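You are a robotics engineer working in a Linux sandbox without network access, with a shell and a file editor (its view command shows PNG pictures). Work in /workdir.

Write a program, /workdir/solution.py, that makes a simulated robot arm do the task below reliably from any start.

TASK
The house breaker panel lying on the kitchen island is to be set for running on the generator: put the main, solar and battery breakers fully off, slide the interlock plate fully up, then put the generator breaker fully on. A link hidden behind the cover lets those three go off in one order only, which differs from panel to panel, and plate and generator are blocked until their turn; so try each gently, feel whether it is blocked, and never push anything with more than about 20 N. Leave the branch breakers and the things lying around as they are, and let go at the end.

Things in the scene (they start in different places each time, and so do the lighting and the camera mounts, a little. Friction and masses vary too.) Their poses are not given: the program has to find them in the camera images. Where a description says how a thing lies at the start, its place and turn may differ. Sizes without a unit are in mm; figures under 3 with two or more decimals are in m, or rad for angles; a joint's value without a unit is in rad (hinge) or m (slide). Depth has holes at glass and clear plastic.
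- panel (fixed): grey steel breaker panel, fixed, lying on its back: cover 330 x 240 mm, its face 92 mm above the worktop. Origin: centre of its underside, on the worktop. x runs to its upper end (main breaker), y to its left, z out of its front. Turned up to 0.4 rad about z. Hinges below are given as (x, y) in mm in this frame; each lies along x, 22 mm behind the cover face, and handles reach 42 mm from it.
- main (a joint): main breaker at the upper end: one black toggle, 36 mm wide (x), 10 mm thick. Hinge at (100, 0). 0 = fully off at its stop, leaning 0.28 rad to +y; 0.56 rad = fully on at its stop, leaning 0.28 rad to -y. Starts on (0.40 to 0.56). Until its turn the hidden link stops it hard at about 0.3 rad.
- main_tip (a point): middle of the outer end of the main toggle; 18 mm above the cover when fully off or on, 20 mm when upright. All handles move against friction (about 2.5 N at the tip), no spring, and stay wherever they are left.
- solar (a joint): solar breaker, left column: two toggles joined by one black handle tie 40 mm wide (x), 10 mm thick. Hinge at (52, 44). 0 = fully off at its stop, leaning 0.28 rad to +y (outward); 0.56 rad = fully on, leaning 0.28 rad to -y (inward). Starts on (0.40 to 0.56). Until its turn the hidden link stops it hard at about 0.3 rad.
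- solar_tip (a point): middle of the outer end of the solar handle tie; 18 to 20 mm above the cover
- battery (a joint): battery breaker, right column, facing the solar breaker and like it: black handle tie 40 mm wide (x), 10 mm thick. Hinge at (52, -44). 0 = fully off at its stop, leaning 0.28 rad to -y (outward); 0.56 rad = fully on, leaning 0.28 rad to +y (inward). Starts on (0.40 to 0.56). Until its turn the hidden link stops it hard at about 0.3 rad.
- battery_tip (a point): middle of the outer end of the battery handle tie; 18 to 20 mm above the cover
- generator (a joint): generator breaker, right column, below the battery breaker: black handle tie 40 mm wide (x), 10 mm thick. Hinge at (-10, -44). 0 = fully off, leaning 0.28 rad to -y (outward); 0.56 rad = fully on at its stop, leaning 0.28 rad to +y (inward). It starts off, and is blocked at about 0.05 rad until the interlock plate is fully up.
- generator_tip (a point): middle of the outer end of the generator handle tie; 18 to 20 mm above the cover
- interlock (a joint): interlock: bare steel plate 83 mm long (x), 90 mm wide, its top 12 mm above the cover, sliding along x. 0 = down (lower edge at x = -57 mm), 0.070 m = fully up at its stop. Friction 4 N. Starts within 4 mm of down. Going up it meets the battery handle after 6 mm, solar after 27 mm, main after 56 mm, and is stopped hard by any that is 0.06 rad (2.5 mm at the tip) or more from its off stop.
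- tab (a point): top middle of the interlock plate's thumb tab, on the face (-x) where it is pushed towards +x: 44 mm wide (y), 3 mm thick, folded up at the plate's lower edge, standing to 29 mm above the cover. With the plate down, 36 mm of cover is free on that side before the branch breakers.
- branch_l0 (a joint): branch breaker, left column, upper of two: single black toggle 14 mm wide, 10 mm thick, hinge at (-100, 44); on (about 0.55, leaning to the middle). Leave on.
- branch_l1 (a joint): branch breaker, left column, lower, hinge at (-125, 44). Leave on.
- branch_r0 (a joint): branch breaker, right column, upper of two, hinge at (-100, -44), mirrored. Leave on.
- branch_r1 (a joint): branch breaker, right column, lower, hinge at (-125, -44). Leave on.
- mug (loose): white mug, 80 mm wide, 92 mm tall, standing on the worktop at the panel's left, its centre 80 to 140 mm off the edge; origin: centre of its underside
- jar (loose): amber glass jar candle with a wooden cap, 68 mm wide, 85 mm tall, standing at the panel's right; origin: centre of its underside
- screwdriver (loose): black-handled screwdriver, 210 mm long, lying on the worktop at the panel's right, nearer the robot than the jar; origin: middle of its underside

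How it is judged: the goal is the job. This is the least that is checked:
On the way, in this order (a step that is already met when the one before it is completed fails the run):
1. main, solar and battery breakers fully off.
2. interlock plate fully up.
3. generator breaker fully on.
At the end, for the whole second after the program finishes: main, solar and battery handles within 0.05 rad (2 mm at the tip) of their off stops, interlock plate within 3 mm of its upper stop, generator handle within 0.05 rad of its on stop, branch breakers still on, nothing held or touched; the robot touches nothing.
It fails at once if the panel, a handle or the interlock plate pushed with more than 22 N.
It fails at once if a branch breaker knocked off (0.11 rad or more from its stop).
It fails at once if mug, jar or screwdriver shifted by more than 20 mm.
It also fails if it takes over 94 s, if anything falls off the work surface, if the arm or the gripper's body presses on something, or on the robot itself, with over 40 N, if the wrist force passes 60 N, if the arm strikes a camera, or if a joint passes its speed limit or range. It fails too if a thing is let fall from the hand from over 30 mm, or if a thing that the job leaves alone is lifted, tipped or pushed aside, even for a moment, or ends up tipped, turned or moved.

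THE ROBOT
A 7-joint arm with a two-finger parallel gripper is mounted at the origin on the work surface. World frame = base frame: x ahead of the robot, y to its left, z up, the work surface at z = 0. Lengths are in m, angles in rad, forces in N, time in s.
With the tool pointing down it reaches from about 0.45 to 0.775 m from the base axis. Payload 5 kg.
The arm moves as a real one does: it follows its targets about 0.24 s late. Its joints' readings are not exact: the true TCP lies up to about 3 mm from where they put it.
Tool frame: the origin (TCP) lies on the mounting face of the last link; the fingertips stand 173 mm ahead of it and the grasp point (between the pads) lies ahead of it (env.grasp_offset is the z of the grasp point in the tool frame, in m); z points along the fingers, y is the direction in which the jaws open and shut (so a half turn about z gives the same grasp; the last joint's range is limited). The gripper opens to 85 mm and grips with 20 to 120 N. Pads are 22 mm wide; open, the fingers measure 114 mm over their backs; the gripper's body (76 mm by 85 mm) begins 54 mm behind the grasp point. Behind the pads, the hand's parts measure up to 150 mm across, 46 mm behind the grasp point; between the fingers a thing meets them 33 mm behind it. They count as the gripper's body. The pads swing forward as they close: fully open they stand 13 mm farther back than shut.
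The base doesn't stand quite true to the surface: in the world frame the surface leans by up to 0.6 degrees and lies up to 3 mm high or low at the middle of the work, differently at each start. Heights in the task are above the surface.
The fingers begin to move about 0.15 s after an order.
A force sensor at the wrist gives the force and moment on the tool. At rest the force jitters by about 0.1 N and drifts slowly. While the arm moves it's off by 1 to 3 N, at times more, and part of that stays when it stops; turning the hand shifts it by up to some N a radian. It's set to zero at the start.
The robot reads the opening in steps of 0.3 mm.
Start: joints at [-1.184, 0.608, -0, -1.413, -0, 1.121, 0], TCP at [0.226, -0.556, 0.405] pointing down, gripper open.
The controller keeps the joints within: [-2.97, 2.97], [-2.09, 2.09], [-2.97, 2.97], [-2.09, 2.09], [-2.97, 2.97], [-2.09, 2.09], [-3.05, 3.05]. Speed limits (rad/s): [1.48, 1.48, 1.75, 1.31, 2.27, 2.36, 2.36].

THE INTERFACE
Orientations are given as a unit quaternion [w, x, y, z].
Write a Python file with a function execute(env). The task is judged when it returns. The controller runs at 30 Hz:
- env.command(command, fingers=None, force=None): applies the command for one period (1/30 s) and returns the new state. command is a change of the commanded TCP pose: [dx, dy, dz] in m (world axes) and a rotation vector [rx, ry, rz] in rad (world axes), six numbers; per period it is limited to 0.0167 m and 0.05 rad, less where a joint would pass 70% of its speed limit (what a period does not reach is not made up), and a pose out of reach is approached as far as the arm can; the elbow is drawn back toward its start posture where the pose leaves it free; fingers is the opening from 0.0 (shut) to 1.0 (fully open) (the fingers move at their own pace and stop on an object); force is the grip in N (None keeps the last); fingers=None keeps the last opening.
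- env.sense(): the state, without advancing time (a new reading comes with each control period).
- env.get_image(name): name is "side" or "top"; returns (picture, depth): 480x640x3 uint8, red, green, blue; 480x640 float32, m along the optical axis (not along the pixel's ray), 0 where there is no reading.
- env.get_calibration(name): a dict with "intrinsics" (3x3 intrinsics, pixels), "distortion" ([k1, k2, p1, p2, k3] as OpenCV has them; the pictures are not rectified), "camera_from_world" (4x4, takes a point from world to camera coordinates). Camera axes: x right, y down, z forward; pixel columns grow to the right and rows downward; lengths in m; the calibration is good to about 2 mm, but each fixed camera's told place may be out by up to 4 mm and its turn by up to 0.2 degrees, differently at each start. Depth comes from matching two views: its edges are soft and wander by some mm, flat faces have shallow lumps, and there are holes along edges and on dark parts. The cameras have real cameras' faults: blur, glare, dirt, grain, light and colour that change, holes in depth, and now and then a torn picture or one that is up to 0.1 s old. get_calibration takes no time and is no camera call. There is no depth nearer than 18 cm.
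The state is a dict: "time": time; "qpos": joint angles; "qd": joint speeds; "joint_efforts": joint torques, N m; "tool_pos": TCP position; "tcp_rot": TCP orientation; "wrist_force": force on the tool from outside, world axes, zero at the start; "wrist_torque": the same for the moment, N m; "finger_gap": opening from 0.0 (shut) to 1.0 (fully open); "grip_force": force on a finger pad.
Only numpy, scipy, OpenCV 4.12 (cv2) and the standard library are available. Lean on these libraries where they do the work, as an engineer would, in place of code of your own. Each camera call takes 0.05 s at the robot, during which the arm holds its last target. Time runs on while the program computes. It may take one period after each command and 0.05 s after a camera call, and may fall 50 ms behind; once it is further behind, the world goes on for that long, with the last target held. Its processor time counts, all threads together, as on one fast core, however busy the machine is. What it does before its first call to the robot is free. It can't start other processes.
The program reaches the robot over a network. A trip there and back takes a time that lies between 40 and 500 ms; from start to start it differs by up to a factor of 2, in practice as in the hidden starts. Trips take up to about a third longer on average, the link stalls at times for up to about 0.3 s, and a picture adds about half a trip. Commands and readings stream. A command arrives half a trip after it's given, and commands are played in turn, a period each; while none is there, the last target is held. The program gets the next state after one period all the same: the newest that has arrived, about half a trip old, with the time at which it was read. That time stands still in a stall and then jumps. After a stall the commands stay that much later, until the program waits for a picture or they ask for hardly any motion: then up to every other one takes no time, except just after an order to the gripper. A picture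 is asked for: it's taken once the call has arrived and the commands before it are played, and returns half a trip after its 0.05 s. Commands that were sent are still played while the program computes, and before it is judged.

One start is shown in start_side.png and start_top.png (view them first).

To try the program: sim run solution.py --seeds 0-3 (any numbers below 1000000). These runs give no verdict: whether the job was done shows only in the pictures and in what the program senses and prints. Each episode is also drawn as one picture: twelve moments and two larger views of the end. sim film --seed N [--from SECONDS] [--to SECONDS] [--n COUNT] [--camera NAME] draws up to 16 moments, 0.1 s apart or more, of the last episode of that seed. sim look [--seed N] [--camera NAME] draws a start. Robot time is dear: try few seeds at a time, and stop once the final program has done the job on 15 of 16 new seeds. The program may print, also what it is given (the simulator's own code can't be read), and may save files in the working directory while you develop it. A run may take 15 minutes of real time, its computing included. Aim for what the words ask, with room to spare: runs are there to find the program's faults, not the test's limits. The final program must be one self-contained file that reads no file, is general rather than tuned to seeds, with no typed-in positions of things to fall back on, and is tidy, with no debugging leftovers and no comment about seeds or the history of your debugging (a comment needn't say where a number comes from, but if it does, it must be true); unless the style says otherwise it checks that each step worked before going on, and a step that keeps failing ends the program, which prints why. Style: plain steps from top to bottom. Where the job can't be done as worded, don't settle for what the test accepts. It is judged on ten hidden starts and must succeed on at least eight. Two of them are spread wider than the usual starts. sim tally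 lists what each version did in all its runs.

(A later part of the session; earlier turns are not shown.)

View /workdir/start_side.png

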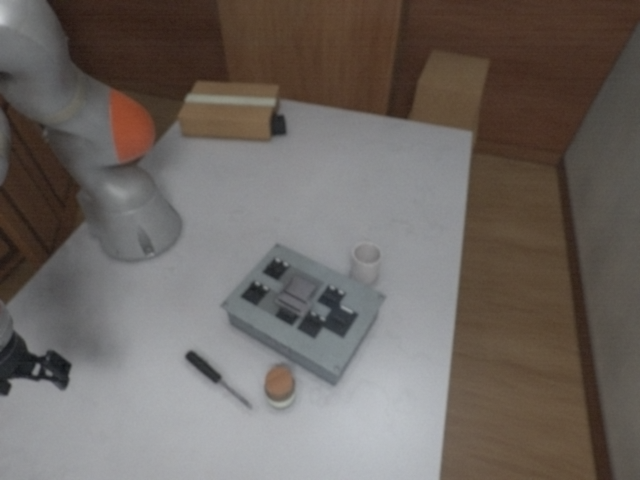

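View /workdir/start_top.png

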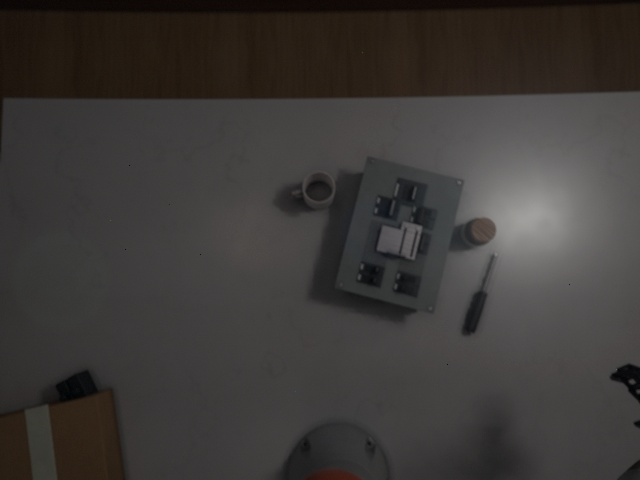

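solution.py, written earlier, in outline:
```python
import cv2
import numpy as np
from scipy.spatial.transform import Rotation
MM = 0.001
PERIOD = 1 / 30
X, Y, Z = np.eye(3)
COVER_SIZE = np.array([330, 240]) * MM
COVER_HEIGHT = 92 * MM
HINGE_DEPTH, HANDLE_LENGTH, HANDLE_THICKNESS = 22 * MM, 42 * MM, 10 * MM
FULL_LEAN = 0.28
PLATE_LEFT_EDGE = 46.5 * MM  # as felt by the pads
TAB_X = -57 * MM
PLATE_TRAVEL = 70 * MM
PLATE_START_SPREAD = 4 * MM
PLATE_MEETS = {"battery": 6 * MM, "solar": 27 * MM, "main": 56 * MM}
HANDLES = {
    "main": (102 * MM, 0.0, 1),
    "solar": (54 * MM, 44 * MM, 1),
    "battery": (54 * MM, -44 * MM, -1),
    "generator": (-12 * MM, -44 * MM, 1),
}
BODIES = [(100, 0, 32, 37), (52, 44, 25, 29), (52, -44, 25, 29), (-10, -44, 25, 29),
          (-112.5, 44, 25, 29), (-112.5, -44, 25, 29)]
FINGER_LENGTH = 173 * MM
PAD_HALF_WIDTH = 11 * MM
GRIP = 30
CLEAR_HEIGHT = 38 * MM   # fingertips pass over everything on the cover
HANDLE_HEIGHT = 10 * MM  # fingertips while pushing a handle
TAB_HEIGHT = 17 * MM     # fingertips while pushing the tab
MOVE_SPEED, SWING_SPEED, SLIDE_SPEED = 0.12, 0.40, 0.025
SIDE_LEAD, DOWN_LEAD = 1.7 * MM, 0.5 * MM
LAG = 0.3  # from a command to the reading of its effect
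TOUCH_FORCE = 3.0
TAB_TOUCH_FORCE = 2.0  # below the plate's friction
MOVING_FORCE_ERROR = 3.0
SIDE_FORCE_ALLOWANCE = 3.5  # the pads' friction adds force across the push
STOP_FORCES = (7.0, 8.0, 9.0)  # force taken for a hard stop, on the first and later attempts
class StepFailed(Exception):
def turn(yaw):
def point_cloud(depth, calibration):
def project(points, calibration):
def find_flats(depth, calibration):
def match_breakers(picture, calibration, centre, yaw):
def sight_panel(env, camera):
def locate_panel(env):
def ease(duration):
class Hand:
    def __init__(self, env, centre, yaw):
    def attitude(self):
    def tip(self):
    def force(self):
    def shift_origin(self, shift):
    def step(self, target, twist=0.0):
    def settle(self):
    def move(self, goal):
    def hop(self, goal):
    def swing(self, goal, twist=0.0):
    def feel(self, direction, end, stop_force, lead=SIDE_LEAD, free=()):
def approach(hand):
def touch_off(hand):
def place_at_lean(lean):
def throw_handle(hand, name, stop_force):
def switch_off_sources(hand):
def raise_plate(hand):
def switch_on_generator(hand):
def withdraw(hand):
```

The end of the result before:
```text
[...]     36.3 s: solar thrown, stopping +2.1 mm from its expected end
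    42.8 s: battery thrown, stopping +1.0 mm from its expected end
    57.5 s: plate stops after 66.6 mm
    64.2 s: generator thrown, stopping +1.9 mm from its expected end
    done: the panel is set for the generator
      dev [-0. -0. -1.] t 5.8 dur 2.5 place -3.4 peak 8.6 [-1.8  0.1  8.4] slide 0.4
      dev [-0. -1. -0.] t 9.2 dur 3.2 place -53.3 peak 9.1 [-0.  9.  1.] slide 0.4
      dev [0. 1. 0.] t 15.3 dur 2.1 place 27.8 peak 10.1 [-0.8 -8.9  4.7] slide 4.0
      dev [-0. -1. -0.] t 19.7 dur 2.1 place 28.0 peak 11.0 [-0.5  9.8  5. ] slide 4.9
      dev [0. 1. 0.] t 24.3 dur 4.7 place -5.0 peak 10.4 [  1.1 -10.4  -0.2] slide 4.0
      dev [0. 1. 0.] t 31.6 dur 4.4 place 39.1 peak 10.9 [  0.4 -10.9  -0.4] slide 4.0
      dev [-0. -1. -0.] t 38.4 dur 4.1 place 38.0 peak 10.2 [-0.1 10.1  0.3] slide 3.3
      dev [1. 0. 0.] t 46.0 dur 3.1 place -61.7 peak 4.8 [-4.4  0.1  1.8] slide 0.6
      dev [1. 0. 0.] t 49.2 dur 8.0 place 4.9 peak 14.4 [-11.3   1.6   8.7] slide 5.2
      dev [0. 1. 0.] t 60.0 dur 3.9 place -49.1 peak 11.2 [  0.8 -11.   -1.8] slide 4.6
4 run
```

```bash
cd /workdir; cat > e.py <<'E'
from solution import *
import pickle,glob
out=[]
for f in sorted(glob.glob('data/run_*')):
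    L,EV,(im,dep),cal=pickle.load(open(f,'rb'))
    F=np.array([l[4] for l in L]);m=np.ones(len(F),bool);rest=np.zeros_like(F)
    for i,j,d,r,_ in EV: m[i:j+14]=False;rest[i:]=r
    m[:EV[0][0]]=False
    n=np.linalg.norm(F-rest,axis=1)*m;print(f,'max outside pushes %.1f at t=%.1f'%(n.max(),L[n.argmax()][1]),L[n.argmax()][3].round(3),'q max',np.abs([l[5] for l in L]).max(0).round(2))
    ms=[match_breakers(im,cal,c,y+fl) for c,y in find_flats(dep,cal) for fl in(0,np.pi)]
    if not ms: continue
    sc,c,yaw=max(ms,key=lambda m:m[0])
    X_,Y_=np.meshgrid(np.arange(.15,-.15,-.0005),np.arange(.1,-.1,-.0005),indexing='ij')
    uv=project(np.dstack([X_,Y_,0*X_+.015])@turn(yaw).T+c,cal)
    r=cv2.remap(im.astype('f4'),uv,None,cv2.INTER_CUBIC).clip(0);r=(np.clip(r/np.percentile(r,98),0,1)**.6*255).astype('u1')[...,::-1].copy()
    P=np.zeros((480,640),'f4');P[dep>0]=point_cloud(dep,cal)[:,2]-c[2]
    h=cv2.applyColorMap((np.clip(cv2.remap(P,uv,None,cv2.INTER_LINEAR)/.022,0,1)*255).astype('u1'),cv2.COLORMAP_JET)
    for x,y in((100,11.6),(52,55.6),(52,-55.6),(-10,-32.4),(-100,32.4),(-125,32.4),(-100,-32.4),(-125,-32.4),(13,0)):
        for a in(r,h):cv2.drawMarker(a,(int((100-y)*2),int((150-x)*2)),(255,0,255),0,8)
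    out.append(np.vstack([r,h]))
cv2.imwrite('pics/e.png',np.hstack(out))
E
python3 e.py
```

View /workdir/pics/e.png

```text
data/run_6165.pkl max outside pushes 3.5 at t=61.0 [-0.016 -0.07   0.077] q max [1.18 0.92 0.05 1.85 0.04 1.12 1.57]
data/run_6483.pkl max outside pushes 4.1 at t=64.3 [ 0.004 -0.1    0.082] q max [1.18 0.97 0.09 1.71 0.08 1.12 2.14]
data/run_6624.pkl max outside pushes 4.4 at t=66.0 [-0.084 -0.206  0.097] q max [1.18 1.02 0.03 1.72 0.02 1.14 1.48]
data/run_6816.pkl max outside pushes 4.4 at t=67.6 [-0.037 -0.09   0.081] q max [1.18 0.95 0.05 1.78 0.04 1.12 1.21]
```

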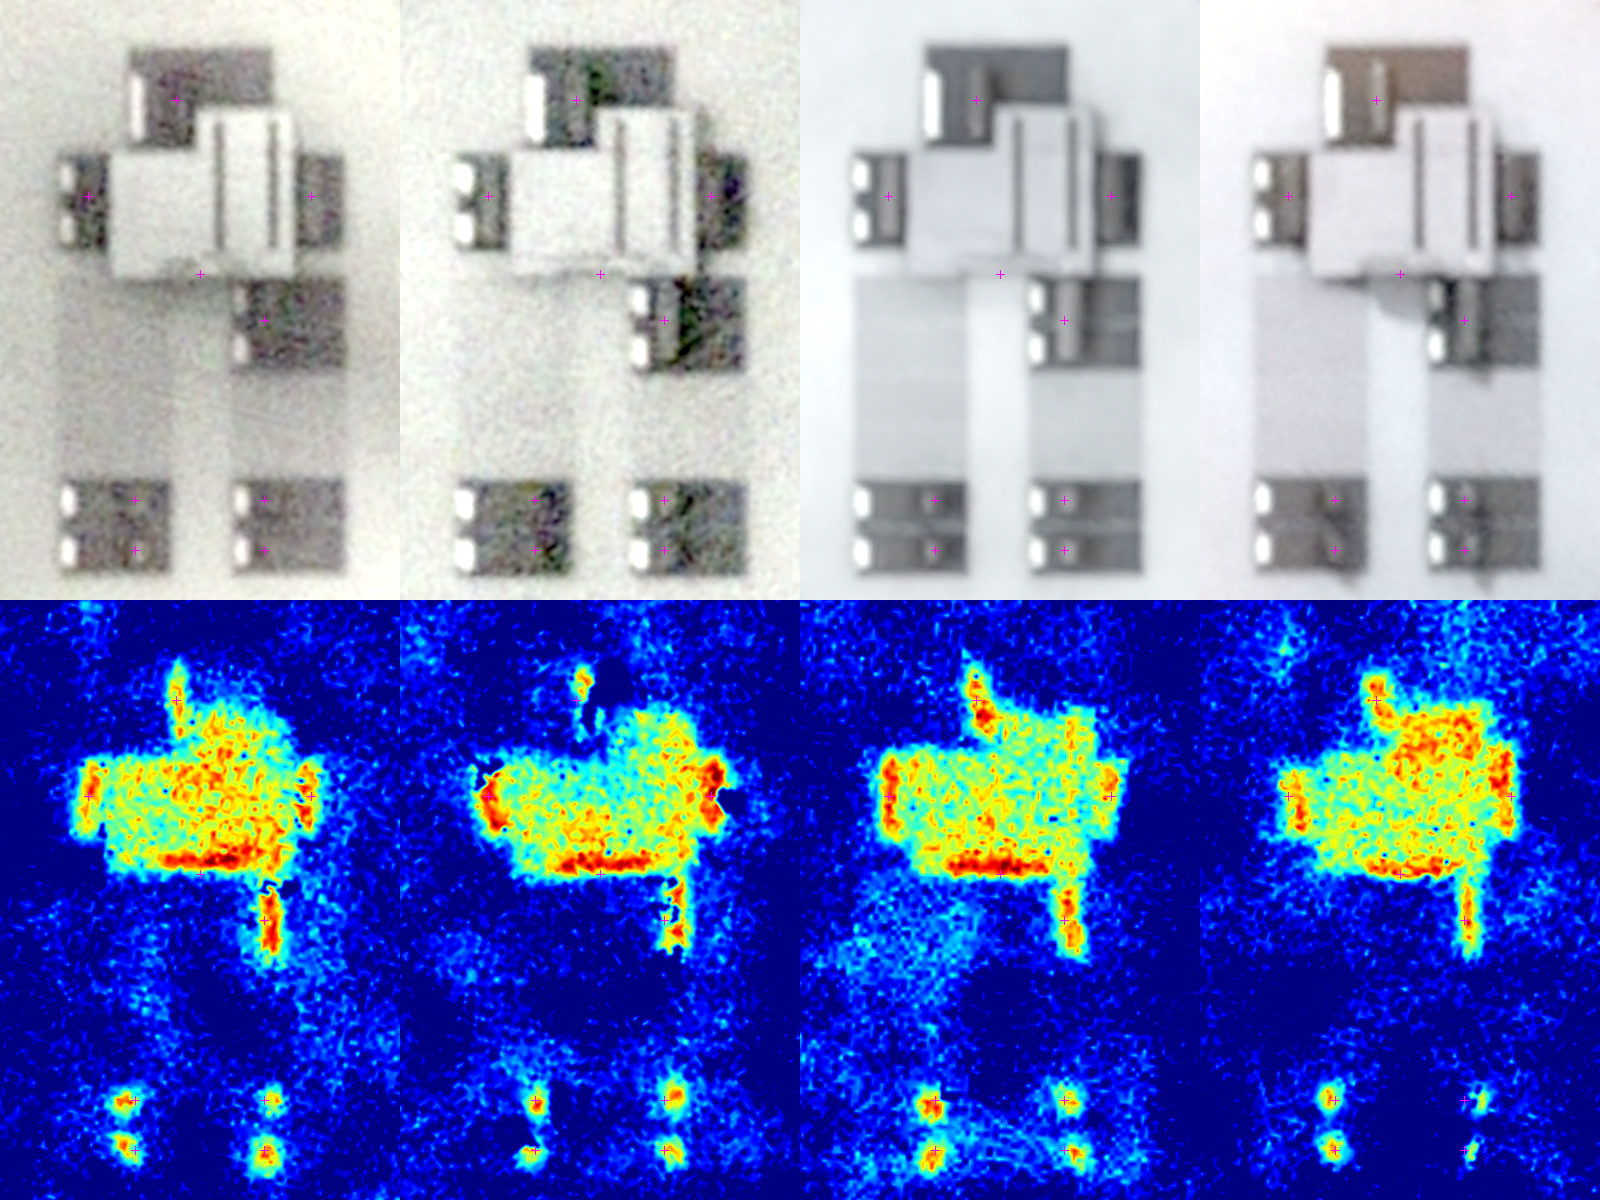

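```bash
cd /workdir; sed -n '12,56p;160,400p' solution.py
```

```bash
cd /workdir; sim run solution.py --seeds 1000-1007 | tee r1.txt | grep -v -e printed
```

```text
import numpy as np
from scipy.spatial.transform import Rotation

MM = 0.001
PERIOD = 1 / 30
X, Y, Z = np.eye(3)

# The panel.
COVER_SIZE = np.array([330, 240]) * MM
COVER_HEIGHT = 92 * MM
HINGE_DEPTH, HANDLE_LENGTH, HANDLE_THICKNESS = 22 * MM, 42 * MM, 10 * MM
FULL_LEAN = 0.28
PLATE_LEFT_EDGE = 46.5 * MM  # as felt by the pads
TAB_X = -57 * MM
PLATE_TRAVEL = 70 * MM
PLATE_START_SPREAD = 4 * MM
PLATE_MEETS = {"battery": 6 * MM, "solar": 27 * MM, "main": 56 * MM}
# Per handle: x at which it is pushed, y of its hinge, and the sign of the push along y.
HANDLES = {
    "main": (102 * MM, 0.0, 1),
    "solar": (54 * MM, 44 * MM, 1),
    "battery": (54 * MM, -44 * MM, -1),
    "generator": (-12 * MM, -44 * MM, 1),
}
# The black breaker bodies as seen on the cover: centre x, y and half sizes, in mm.
BODIES = [(100, 0, 32, 37), (52, 44, 25, 29), (52, -44, 25, 29), (-10, -44, 25, 29),
          (-112.5, 44, 25, 29), (-112.5, -44, 25, 29)]

# The hand and its motion.
FINGER_LENGTH = 173 * MM
PAD_HALF_WIDTH = 11 * MM
GRIP = 30
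CLEAR_HEIGHT = 38 * MM   # fingertips pass over everything on the cover
HANDLE_HEIGHT = 10 * MM  # fingertips while pushing a handle
TAB_HEIGHT = 17 * MM     # fingertips while pushing the tab
MOVE_SPEED, SWING_SPEED, SLIDE_SPEED = 0.12, 0.40, 0.025
# Arm and fingers are a spring of about 9 N/mm sideways and 30 N/mm downward, so a limit
# on the target's lead over the arm is a limit on the force, however late the link is.
SIDE_LEAD, DOWN_LEAD = 1.7 * MM, 0.5 * MM
LAG = 0.3  # from a command to the reading of its effect
TOUCH_FORCE = 3.0
TAB_TOUCH_FORCE = 2.0  # below the plate's friction
MOVING_FORCE_ERROR = 3.0
SIDE_FORCE_ALLOWANCE = 3.5  # the pads' friction adds force across the push
STOP_FORCES = (7.0, 8.0, 9.0)  # force taken for a hard stop, on the first and later attempts
            height = np.mean([*centres[:, 2], COVER_HEIGHT])
            return np.r_[centres[:, :2].mean(axis=0), height], sightings[0][1]
    raise StepFailed("the panel was not found in the pictures")


# ---------------------------------------------------------------- moving and feeling

def ease(duration):
    """Shares of the way done after each period of a move that starts and ends smoothly."""
    time = np.linspace(0, 1, max(int(np.ceil(duration / PERIOD)), 10) + 1)[1:]
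    return time * time * (3 - 2 * time)


class Hand:
    """Moves the fingertips in the cover frame and keeps track of their commanded place."""

    def __init__(self, env, centre, yaw):
        self.env, self.origin, self.axes = env, centre, turn(yaw)
        self.state = env.sense()
        self.target = self.tip
        self.rest_force = self.force
        self.fingers = 0.0

    @property
    def attitude(self):
        return Rotation.from_quat(self.state["tcp_rot"], scalar_first=True)

    @property
    def tip(self):
        return (self.state["tool_pos"] + self.attitude.apply(FINGER_LENGTH * Z) - self.origin) @ self.axes

    @property
    def force(self):
        return self.state["wrist_force"] @ self.axes

    def shift_origin(self, shift):
        self.origin = self.origin + self.axes @ shift
        self.target = self.target - shift

    def step(self, target, twist=0.0):
        """Command one period; returns whether a new reading came."""
        before = self.state["time"]
        self.state = self.env.command(np.r_[self.axes @ (target - self.target), twist * Z],
                                      fingers=self.fingers, force=GRIP)
        self.target = target
        return self.state["time"] > before

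    def settle(self):
        """Wait until the arm stands at its target, and take the force read there as zero."""
        goal = self.target
        for _ in range(3):
            forces = []
            for _ in range(50):
                if self.step(goal) and np.linalg.norm(self.tip - goal) < 0.2 * MM:
                    forces.append(self.force)
                if len(forces) == 4:
                    self.rest_force = np.mean(forces, axis=0)
                    return
            if np.linalg.norm(self.force - self.rest_force) > STOP_FORCES[0]:
                raise StepFailed("the fingers rest on something unexpected")
            # The controller drops motion that it cannot make in time, so order the rest again.
            self.target = self.tip
            self.move(goal)
        raise StepFailed("the arm cannot reach its target")

    def move(self, goal):
        start = self.target
        for share in ease(1.5 * np.linalg.norm(goal - start) / MOVE_SPEED):
            self.step(start + share * (goal - start))

    def hop(self, goal):
        """Go up, across and down to a point."""
        self.move(np.r_[self.target[:2], CLEAR_HEIGHT])
        self.move(np.r_[goal[:2], CLEAR_HEIGHT])
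        self.move(goal)

    def swing(self, goal, twist=0.0):
        """Make a long move on an arc round the base, turning the hand about the vertical."""
        ends = np.array([self.target, goal]) @ self.axes.T + self.origin
        start, end = np.c_[np.hypot(ends[:, 0], ends[:, 1]), np.arctan2(ends[:, 1], ends[:, 0]), ends[:, 2]]
        length = np.linalg.norm((end - start) * [1, max(start[0], end[0]), 1])
        done = 0.0
        for share in ease(1.5 * max(length / SWING_SPEED, abs(twist), abs(end[1] - start[1] - twist) / 1.2)):
            radius, bearing, height = start + share * (end - start)
            point = np.array([radius * np.cos(bearing), radius * np.sin(bearing), height])
            self.step((point - self.origin) @ self.axes, (share - done) * twist)
            done = share

    def feel(self, direction, end, stop_force, lead=SIDE_LEAD, free=()):
        """Push along an axis until the force opposing it is stop_force, and let off at once.

        Places are measured along the direction. The stretches in `free` hold no hard stop and
        are crossed faster. Returns the fingertips' place at the stop, or None if `end` was reached.
        """
        deadline = self.state["time"] + 25
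        while self.tip @ direction < end:
            if self.state["time"] > deadline:
                raise StepFailed("a push neither advances nor meets a stop")
            place, aim = self.tip @ direction, self.target @ direction
            advance = np.clip(place + lead - aim, 0, lead / LAG * PERIOD)
            limit = stop_force
            for low, high in free:
                if low <= place < high:
                    advance = max(advance, min(SLIDE_SPEED * PERIOD, high - aim))
                    limit = stop_force + MOVING_FORCE_ERROR
            load = self.force - self.rest_force
            if -load @ direction > limit or np.linalg.norm(load) > limit + SIDE_FORCE_ALLOWANCE:
                self.step(self.target + (place - aim - 1 * MM) * direction)
                return place
            self.step(self.target + advance * direction)
        return None


# ---------------------------------------------------------------- the steps of the job

def approach(hand):
    """Bring the shut fingers above the bare cover left of the plate, jaws along the panel's x."""
    jaws = hand.attitude.apply(Y) @ hand.axes
    above = np.array([-12 * MM, PLATE_LEFT_EDGE + PAD_HALF_WIDTH + 12 * MM, CLEAR_HEIGHT + 10 * MM])
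    hand.swing(above, twist=-np.arctan(jaws[1] / jaws[0]))
    hand.settle()
    jaws = hand.attitude.apply(Y) @ hand.axes
    if abs(jaws[1]) > 0.03 or hand.state["finger_gap"] > 0.03:
        raise StepFailed("the hand did not arrive shut and square above the panel")


def touch_off(hand):
    """Correct the cover frame by touching the cover's face and the plate's left edge."""
    hand.move(np.r_[hand.target[:2], 7 * MM])
    hand.settle()
    depth = hand.feel(-Z, 10 * MM, TOUCH_FORCE, lead=DOWN_LEAD)
    if depth is None:
        raise StepFailed("the cover was not felt where it was seen")
    hand.shift_origin(-depth * Z)

    hand.move(np.r_[hand.target[:2], 6 * MM])
    hand.settle()
    expected = -(PLATE_LEFT_EDGE + PAD_HALF_WIDTH)
    place = hand.feel(-Y, expected + 15 * MM, TOUCH_FORCE)
    if place is None:
        raise StepFailed("the plate's edge was not felt where it was seen")
    hand.shift_origin((expected - place) * Y)
    hand.move(hand.target + 3 * MM * Y)
    print(f"touch corrects the panel by {(expected - place) / MM:+.1f} mm in y and {-depth / MM:+.1f} mm in z")


def place_at_lean(lean):
    """Fingertips' place, from the hinge along the push, against a handle that leans that way by `lean`."""
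    if lean < 0:  # The handle's top corner lies on the pads' side.
        face = HANDLE_LENGTH * np.sin(lean) - HANDLE_THICKNESS / 2 * np.cos(lean)
    else:  # The pads' lower edge lies on the handle's face.
        face = (HINGE_DEPTH + HANDLE_HEIGHT) * np.tan(lean) - HANDLE_THICKNESS / 2 / np.cos(lean)
    return face - PAD_HALF_WIDTH


def throw_handle(hand, name, stop_force):
    """Push a handle over as far as it goes; returns whether it reached its far stop."""
    x, hinge_y, sign = HANDLES[name]
    direction = sign * Y
    near, upright, far = (sign * hinge_y + place_at_lean(lean) for lean in (-FULL_LEAN, 0, FULL_LEAN))
    if name == "generator":  # Blocked, if at all, just after its start.
        free = [(near + 5 * MM, far - 1.5 * MM)]
    else:  # Blocked, if at all, about upright.
        free = [(-np.inf, upright - 5 * MM)]

    hand.hop(x * X + (near - 3.5 * MM) * direction + HANDLE_HEIGHT * Z)
    hand.settle()
    place = hand.feel(direction, far + 6 * MM, stop_force, free=free)
    hand.move(hand.target - 4 * MM * direction)
    if place is None:
        raise StepFailed(f"no stop was felt on the {name} handle")
    thrown = place > far - 2 * MM
    print(f"{hand.state['time']:.1f} s: {name} {'thrown' if thrown else 'blocked'}, "
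          f"stopping {(place - far) / MM:+.1f} mm from its expected end")
    return thrown


def switch_off_sources(hand):
    """Try main, solar and battery in turn until the hidden link has let all three go off."""
    waiting = ["solar", "battery", "main"]
    while waiting:
        for name, stop_force in [(name, force) for force in STOP_FORCES for name in waiting]:
            if throw_handle(hand, name, stop_force):
                waiting.remove(name)
                break
        else:
            raise StepFailed(f"still blocked: {', '.join(waiting)}")


def raise_plate(hand):
    """Find the tab, then slide the plate up, slowly wherever a handle or its stop may hold it."""
    hand.hop(np.array([TAB_X - 20 * MM, 0, TAB_HEIGHT]))
    hand.settle()
    start = hand.feel(X, TAB_X + 10 * MM, TAB_TOUCH_FORCE)
    if start is None:
        raise StepFailed("the plate's tab was not felt")
    stops = start + np.array([*PLATE_MEETS.values(), PLATE_TRAVEL])
    free = list(zip(stops[:-1] + 0.5 * MM, stops[1:] - PLATE_START_SPREAD - 0.5 * MM))

    for stop_force in STOP_FORCES:
        place = hand.feel(X, stops[-1] + 5 * MM, stop_force, free=free)
        hand.move(hand.target - 2 * MM * X)
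        if place is None:
            raise StepFailed("no stop was felt on the plate")
        print(f"{hand.state['time']:.1f} s: plate stops after {(place - start) / MM:.1f} mm")
        if place - start > PLATE_TRAVEL - PLATE_START_SPREAD - 1.5 * MM:
            return
        hand.settle()
    raise StepFailed("the plate is blocked short of its upper stop")


def switch_on_generator(hand):
    if not any(throw_handle(hand, "generator", stop_force) for stop_force in STOP_FORCES):
        raise StepFailed("the generator breaker stays blocked")


def withdraw(hand):
    """Lift clear, open the fingers and swing aside."""
    hand.move(np.r_[hand.target[:2], 2 * CLEAR_HEIGHT])
    hand.fingers = 1.0
    aside = turn(-0.5) @ (hand.origin + hand.axes @ hand.target) + CLEAR_HEIGHT * Z
    hand.swing((aside - hand.origin) @ hand.axes)


def execute(env):
    hand = None
    try:
        hand = Hand(env, *locate_panel(env))
        approach(hand)
        touch_off(hand)
        switch_off_sources(hand)
        raise_plate(hand)
        switch_on_generator(hand)
        print("done: the panel is set for the generator")
    except StepFailed as failure:
        print(f"stopped: {failure}")
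    if hand is not None:
        withdraw(hand)
```

```text
seed 1000: ran (71.02 s, 0.66 s of it while the program computed)
  peaks (forces smoothed over 0.04 s; joint_speed as a share of its limit): {'wrist_N': 13.91, 'joint_speed': 0.44}
    top camera: panel at [0.5875 0.0415 0.0889], match 0.81
    side camera: panel at [0.5829 0.0427 0.09  ], match 0.90
    touch corrects the panel by -2.2 mm in y and -0.6 mm in z
    20.9 s: solar blocked, stopping -9.0 mm from its expected end
    27.6 s: battery thrown, stopping +0.6 mm from its expected end
    32.0 s: solar blocked, stopping -9.0 mm from its expected end
    39.5 s: main thrown, stopping +1.5 mm from its expected end
    46.4 s: solar thrown, stopping +1.8 mm from its expected end
    61.1 s: plate stops after 69.5 mm
    67.7 s: generator thrown, stopping +1.4 mm from its expected end
    done: the panel is set for the generator
seed 1001: ran (70.94 s, 0.56 s of it while the program computed)
  peaks (forces smoothed over 0.04 s; joint_speed as a share of its limit): {'wrist_N': 11.29, 'joint_speed': 0.44}
    top camera: panel at [ 0.5449 -0.22    0.0887], match 0.85
    side camera: panel at [ 0.5457 -0.2146  0.0911], match 0.93
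    touch corrects the panel by -2.0 mm in y and -0.5 mm in z
    20.0 s: solar blocked, stopping -8.3 mm from its expected end
    24.4 s: battery blocked, stopping -9.3 mm from its expected end
    31.7 s: main thrown, stopping +2.8 mm from its expected end
    38.9 s: solar thrown, stopping +2.6 mm from its expected end
    45.6 s: battery thrown, stopping +0.7 mm from its expected end
    60.8 s: plate stops after 68.6 mm
    67.6 s: generator thrown, stopping +1.7 mm from its expected end
    done: the panel is set for the generator
seed 1002: ran (66.55 s, 0.72 s of it while the program computed)
  peaks (forces smoothed over 0.04 s; joint_speed as a share of its limit): {'wrist_N': 12.89, 'joint_speed': 0.44}
    top camera: panel at [ 0.5766 -0.0562  0.1007], match 0.91
    side camera: panel at [ 0.5749 -0.0536  0.0872], match 0.87
    touch corrects the panel by +0.1 mm in y and -0.3 mm in z
    19.7 s: solar blocked, stopping -9.5 mm from its expected end
    26.6 s: battery thrown, stopping +1.1 mm from its expected end
    33.4 s: solar thrown, stopping +1.9 mm from its expected end
    40.9 s: main thrown, stopping +1.6 mm from its expected end
    56.5 s: plate stops after 69.3 mm
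    63.3 s: generator thrown, stopping +1.4 mm from its expected end
    done: the panel is set for the generator
seed 1003: ran (71.28 s, 0.92 s of it while the program computed)
  peaks (forces smoothed over 0.04 s; joint_speed as a share of its limit): {'wrist_N': 12.41, 'joint_speed': 0.41}
    top camera: panel at [0.5928 0.0471 0.0962], match 0.90
    touch corrects the panel by -3.4 mm in y and -1.2 mm in z
    21.4 s: solar blocked, stopping -9.1 mm from its expected end
    25.7 s: battery blocked, stopping -9.4 mm from its expected end
    33.3 s: main thrown, stopping +2.4 mm from its expected end
    40.2 s: solar thrown, stopping +2.3 mm from its expected end
    46.5 s: battery thrown, stopping +0.5 mm from its expected end
    60.5 s: plate stops after 69.6 mm
    67.9 s: generator thrown, stopping +1.8 mm from its expected end
    done: the panel is set for the generator
seed 1004: ran (68.74 s, 0.61 s of it while the program computed)
  peaks (forces smoothed over 0.04 s; joint_speed as a share of its limit): {'wrist_N': 14.67, 'joint_speed': 0.44}
    top camera: panel at [ 0.5565 -0.0363  0.0927], match 0.90
    side camera: panel at [ 0.5586 -0.0322  0.0917], match 0.92
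    touch corrects the panel by +1.4 mm in y and -1.0 mm in z
    23.3 s: solar thrown, stopping +2.2 mm from its expected end
    27.6 s: battery blocked, stopping -11.0 mm from its expected end
    35.3 s: main thrown, stopping +2.3 mm from its expected end
    42.3 s: battery thrown, stopping +0.8 mm from its expected end
    58.1 s: plate stops after 66.8 mm
    65.3 s: generator thrown, stopping +1.7 mm from its expected end
    done: the panel is set for the generator
seed 1005: ran (72.75 s, 0.45 s of it while the program computed)
  peaks (forces smoothed over 0.04 s; joint_speed as a share of its limit): {'wrist_N': 12.1, 'joint_speed': 0.45}
    top camera: panel at [0.5576 0.0944 0.0883], match 0.89
    side camera: panel at [0.5593 0.1047 0.0899], match 0.84
    touch corrects the panel by -1.8 mm in y and +1.4 mm in z
    19.1 s: solar blocked, stopping -9.7 mm from its expected end
    23.3 s: battery blocked, stopping -10.2 mm from its expected end
    30.2 s: main thrown, stopping +1.8 mm from its expected end
    34.9 s: solar blocked, stopping -8.1 mm from its expected end
    41.4 s: battery thrown, stopping +1.3 mm from its expected end
    48.0 s: solar thrown, stopping +1.9 mm from its expected end
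    62.8 s: plate stops after 66.5 mm
    69.5 s: generator thrown, stopping +1.9 mm from its expected end
    done: the panel is set for the generator
seed 1006: ran (71.38 s, 0.47 s of it while the program computed)
  peaks (forces smoothed over 0.04 s; joint_speed as a share of its limit): {'wrist_N': 16.27, 'joint_speed': 0.43}
    top camera: panel at [0.6067 0.0716 0.0955], match 0.95
    side camera: panel at [0.6081 0.0728 0.0918], match 0.85
    touch corrects the panel by -1.4 mm in y and +0.8 mm in z
    20.0 s: solar blocked, stopping -8.9 mm from its expected end
    24.7 s: battery blocked, stopping -8.7 mm from its expected end
    32.1 s: main thrown, stopping +1.6 mm from its expected end
    39.3 s: solar thrown, stopping +1.8 mm from its expected end
    46.3 s: battery thrown, stopping +1.2 mm from its expected end
    61.0 s: plate stops after 66.4 mm
    68.0 s: generator thrown, stopping +1.9 mm from its expected end
    done: the panel is set for the generator
seed 1007: ran (67.63 s, 0.82 s of it while the program computed)
  peaks (forces smoothed over 0.04 s; joint_speed as a share of its limit): {'wrist_N': 14.87, 'joint_speed': 0.45}
    top camera: panel at [0.5366 0.0007 0.0893], match 0.93
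    side camera: panel at [0.5356 0.0028 0.0893], match 0.84
    touch corrects the panel by +3.0 mm in y and +0.5 mm in z
    22.6 s: solar thrown, stopping +1.4 mm from its expected end
    27.3 s: battery blocked, stopping -9.4 mm from its expected end
    34.5 s: main thrown, stopping +0.8 mm from its expected end
    41.6 s: battery thrown, stopping +1.2 mm from its expected end
    57.5 s: plate stops after 69.5 mm
    64.4 s: generator thrown, stopping +1.5 mm from its expected end
    done: the panel is set for the generator
seed 1000 drawn, picture: /workdir/pics/film_47_1000.png
seed 1001 drawn, picture: /workdir/pics/film_47_1001.png
seed 1002 drawn, picture: /workdir/pics/film_47_1002.png
seed 1003 drawn, picture: /workdir/pics/film_47_1003.png
seed 1004 drawn, picture: /workdir/pics/film_47_1004.png
seed 1005 drawn, picture: /workdir/pics/film_47_1005.png
seed 1006 drawn, picture: /workdir/pics/film_47_1006.png
seed 1007 drawn, picture: /workdir/pics/film_47_1007.png
8 run
```

```bash
cd /workdir; sim run solution.py --seeds 1008-1015 | tee r2.txt | grep -v -e printed -e camera:; sim tally
```

```text
seed 1008: ran (73.43 s, 0.64 s of it while the program computed)
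  peaks (forces smoothed over 0.04 s; joint_speed as a share of its limit): {'wrist_N': 12.36, 'joint_speed': 0.42}
    touch corrects the panel by -1.5 mm in y and +0.1 mm in z
    19.8 s: solar blocked, stopping -8.2 mm from its expected end
    23.9 s: battery blocked, stopping -10.5 mm from its expected end
    31.2 s: main thrown, stopping +2.8 mm from its expected end
    36.1 s: solar blocked, stopping -7.1 mm from its expected end
    42.3 s: battery thrown, stopping +0.0 mm from its expected end
    49.1 s: solar thrown, stopping +2.6 mm from its expected end
    63.2 s: plate stops after 68.8 mm
    70.1 s: generator thrown, stopping +1.8 mm from its expected end
    done: the panel is set for the generator
seed 1009: ran (67.91 s, 1.19 s of it while the program computed)
  peaks (forces smoothed over 0.04 s; joint_speed as a share of its limit): {'wrist_N': 13.14, 'joint_speed': 0.44}
    touch corrects the panel by +1.6 mm in y and -1.8 mm in z
    24.2 s: solar thrown, stopping +1.9 mm from its expected end
    28.6 s: battery blocked, stopping -10.6 mm from its expected end
    35.9 s: main thrown, stopping +1.8 mm from its expected end
    42.8 s: battery thrown, stopping +1.2 mm from its expected end
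    57.7 s: plate stops after 67.2 mm
    64.6 s: generator thrown, stopping +1.8 mm from its expected end
    done: the panel is set for the generator
seed 1010: ran (62.6 s, 0.65 s of it while the program computed)
  peaks (forces smoothed over 0.04 s; joint_speed as a share of its limit): {'wrist_N': 14.44, 'joint_speed': 0.42}
    touch corrects the panel by -8.1 mm in y and +1.9 mm in z
    22.6 s: solar thrown, stopping +2.2 mm from its expected end
    29.2 s: battery thrown, stopping +0.7 mm from its expected end
    36.8 s: main thrown, stopping +2.1 mm from its expected end
    52.1 s: plate stops after 68.5 mm
    59.3 s: generator thrown, stopping +1.7 mm from its expected end
    done: the panel is set for the generator
seed 1011: ran (65.5 s, 0.61 s of it while the program computed)
  peaks (forces smoothed over 0.04 s; joint_speed as a share of its limit): {'wrist_N': 12.96, 'joint_speed': 0.44}
    touch corrects the panel by -3.7 mm in y and +2.4 mm in z
    22.1 s: solar thrown, stopping +2.2 mm from its expected end
    26.6 s: battery blocked, stopping -9.9 mm from its expected end
    34.0 s: main thrown, stopping +2.1 mm from its expected end
    40.9 s: battery thrown, stopping +0.8 mm from its expected end
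    55.3 s: plate stops after 69.5 mm
    62.2 s: generator thrown, stopping +1.7 mm from its expected end
    done: the panel is set for the generator
seed 1012: ran (67.89 s, 0.58 s of it while the program computed)
  peaks (forces smoothed over 0.04 s; joint_speed as a share of its limit): {'wrist_N': 13.74, 'joint_speed': 0.44}
    touch corrects the panel by -3.2 mm in y and +0.8 mm in z
    20.4 s: solar blocked, stopping -8.7 mm from its expected end
    27.3 s: battery thrown, stopping +0.4 mm from its expected end
    34.6 s: solar thrown, stopping +2.2 mm from its expected end
    42.7 s: main thrown, stopping +2.1 mm from its expected end
    57.8 s: plate stops after 68.6 mm
    64.6 s: generator thrown, stopping +1.4 mm from its expected end
    done: the panel is set for the generator
seed 1013: ran (73.51 s, 0.69 s of it while the program computed)
  peaks (forces smoothed over 0.04 s; joint_speed as a share of its limit): {'wrist_N': 11.95, 'joint_speed': 0.44}
    touch corrects the panel by -3.4 mm in y and -0.7 mm in z
    20.8 s: solar blocked, stopping -9.7 mm from its expected end
    27.6 s: battery thrown, stopping +1.1 mm from its expected end
    32.0 s: solar blocked, stopping -9.6 mm from its expected end
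    39.8 s: main thrown, stopping +2.4 mm from its expected end
    46.9 s: solar thrown, stopping +2.3 mm from its expected end
    63.2 s: plate stops after 67.9 mm
    70.2 s: generator thrown, stopping +1.8 mm from its expected end
    done: the panel is set for the generator
seed 1014: ran (64.93 s, 0.7 s of it while the program computed)
  peaks (forces smoothed over 0.04 s; joint_speed as a share of its limit): {'wrist_N': 13.06, 'joint_speed': 0.44}
    touch corrects the panel by -3.5 mm in y and +0.1 mm in z
    20.2 s: solar blocked, stopping -8.7 mm from its expected end
    26.7 s: battery thrown, stopping +0.9 mm from its expected end
    33.3 s: solar thrown, stopping +1.7 mm from its expected end
    40.6 s: main thrown, stopping +1.3 mm from its expected end
    55.1 s: plate stops after 68.3 mm
    61.6 s: generator thrown, stopping +1.5 mm from its expected end
    done: the panel is set for the generator
seed 1015: ran (70.13 s, 0.49 s of it while the program computed)
  peaks (forces smoothed over 0.04 s; joint_speed as a share of its limit): {'wrist_N': 14.21, 'joint_speed': 0.44}
    touch corrects the panel by -4.8 mm in y and +1.6 mm in z
    19.9 s: solar blocked, stopping -9.7 mm from its expected end
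    24.4 s: battery blocked, stopping -9.1 mm from its expected end
    31.6 s: main thrown, stopping +1.8 mm from its expected end
    38.6 s: solar thrown, stopping +2.0 mm from its expected end
    45.3 s: battery thrown, stopping +0.9 mm from its expected end
    60.2 s: plate stops after 67.5 mm
    66.9 s: generator thrown, stopping +1.7 mm from its expected end
    done: the panel is set for the generator
seed 1008 drawn, picture: /workdir/pics/film_55_1008.png
seed 1009 drawn, picture: /workdir/pics/film_55_1009.png
seed 1010 drawn, picture: /workdir/pics/film_55_1010.png
seed 1011 drawn, picture: /workdir/pics/film_55_1011.png
seed 1012 drawn, picture: /workdir/pics/film_55_1012.png
seed 1013 drawn, picture: /workdir/pics/film_55_1013.png
seed 1014 drawn, picture: /workdir/pics/film_55_1014.png
seed 1015 drawn, picture: /workdir/pics/film_55_1015.png
8 run
version 1, grab.py: 4 runs, on seeds 0-3; peak wrist force 0 N, highest fall 0 mm, largest shift of a thing to be left alone 0 mm
version 2, ex.py: 1 runs, on seeds 0; peak wrist force 28 N, highest fall 0 mm, largest shift of a thing to be left alone 0 mm
version 3, dev.py: 2 runs, on seeds 0-1; peak wrist force 12 N, highest fall 0 mm, largest shift of a thing to be left alone 0 mm
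version 4, sv.py: 24 runs, on seeds 0-23; peak wrist force 0 N, highest fall 0 mm, largest shift of a thing to be left alone 0 mm
version 5, dev.py: 4 runs, on seeds 4-7; peak wrist force 13 N, highest fall 0 mm, largest shift of a thing to be left alone 0 mm
version 6, dev.py: 4 runs, on seeds 2-3,16-17; peak wrist force 14 N, highest fall 0 mm, largest shift of a thing to be left alone 0 mm
version 7, solution.py as it stands: 16 runs, on seeds 1000-1015; peak wrist force 16 N, highest fall 0 mm, largest shift of a thing to be left alone 0 mm
```

```bash
cd /workdir; python3 - <<'E'
import cv2,glob,numpy as np
fs=sorted(glob.glob('pics/film_47_10*')+glob.glob('pics/film_55_10*'))
t=[cv2.resize(cv2.imread(f)[675+50:675+330,130:480],None,fx=1.4,fy=1.4,interpolation=cv2.INTER_CUBIC) for f in fs]
t=[np.clip(a*(200/np.percentile(a,90)),0,255).astype('u1') for a in t]
cv2.imwrite('pics/all.png',np.vstack([np.hstack(t[i:i+4]) for i in range(0,16,4)]))
E
```

View /workdir/pics/all.png

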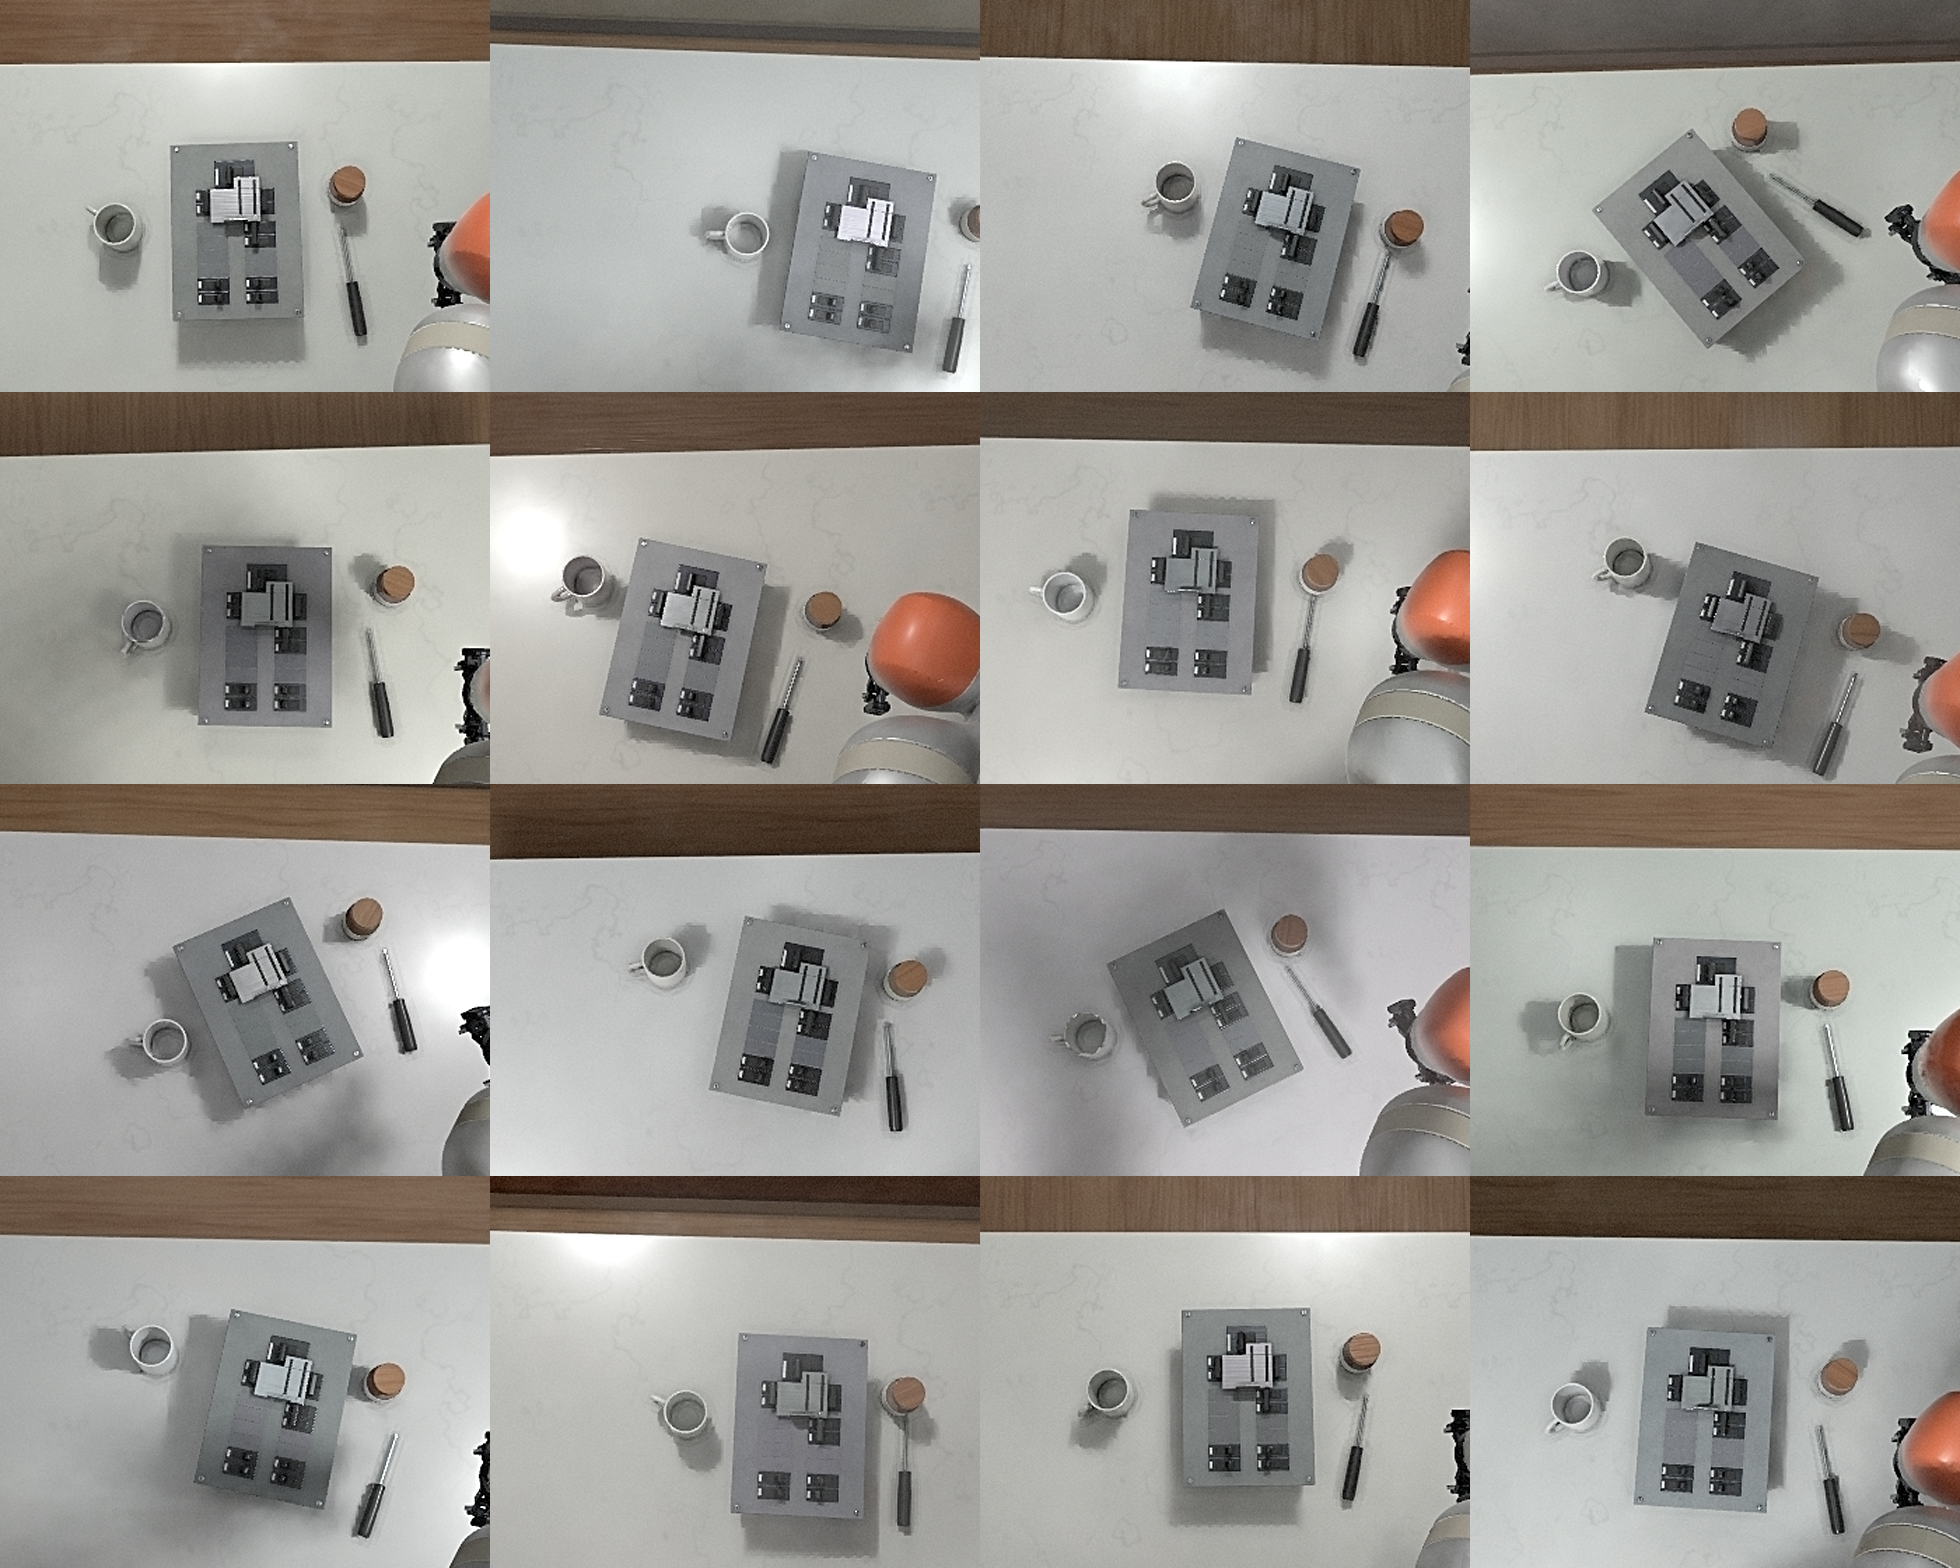

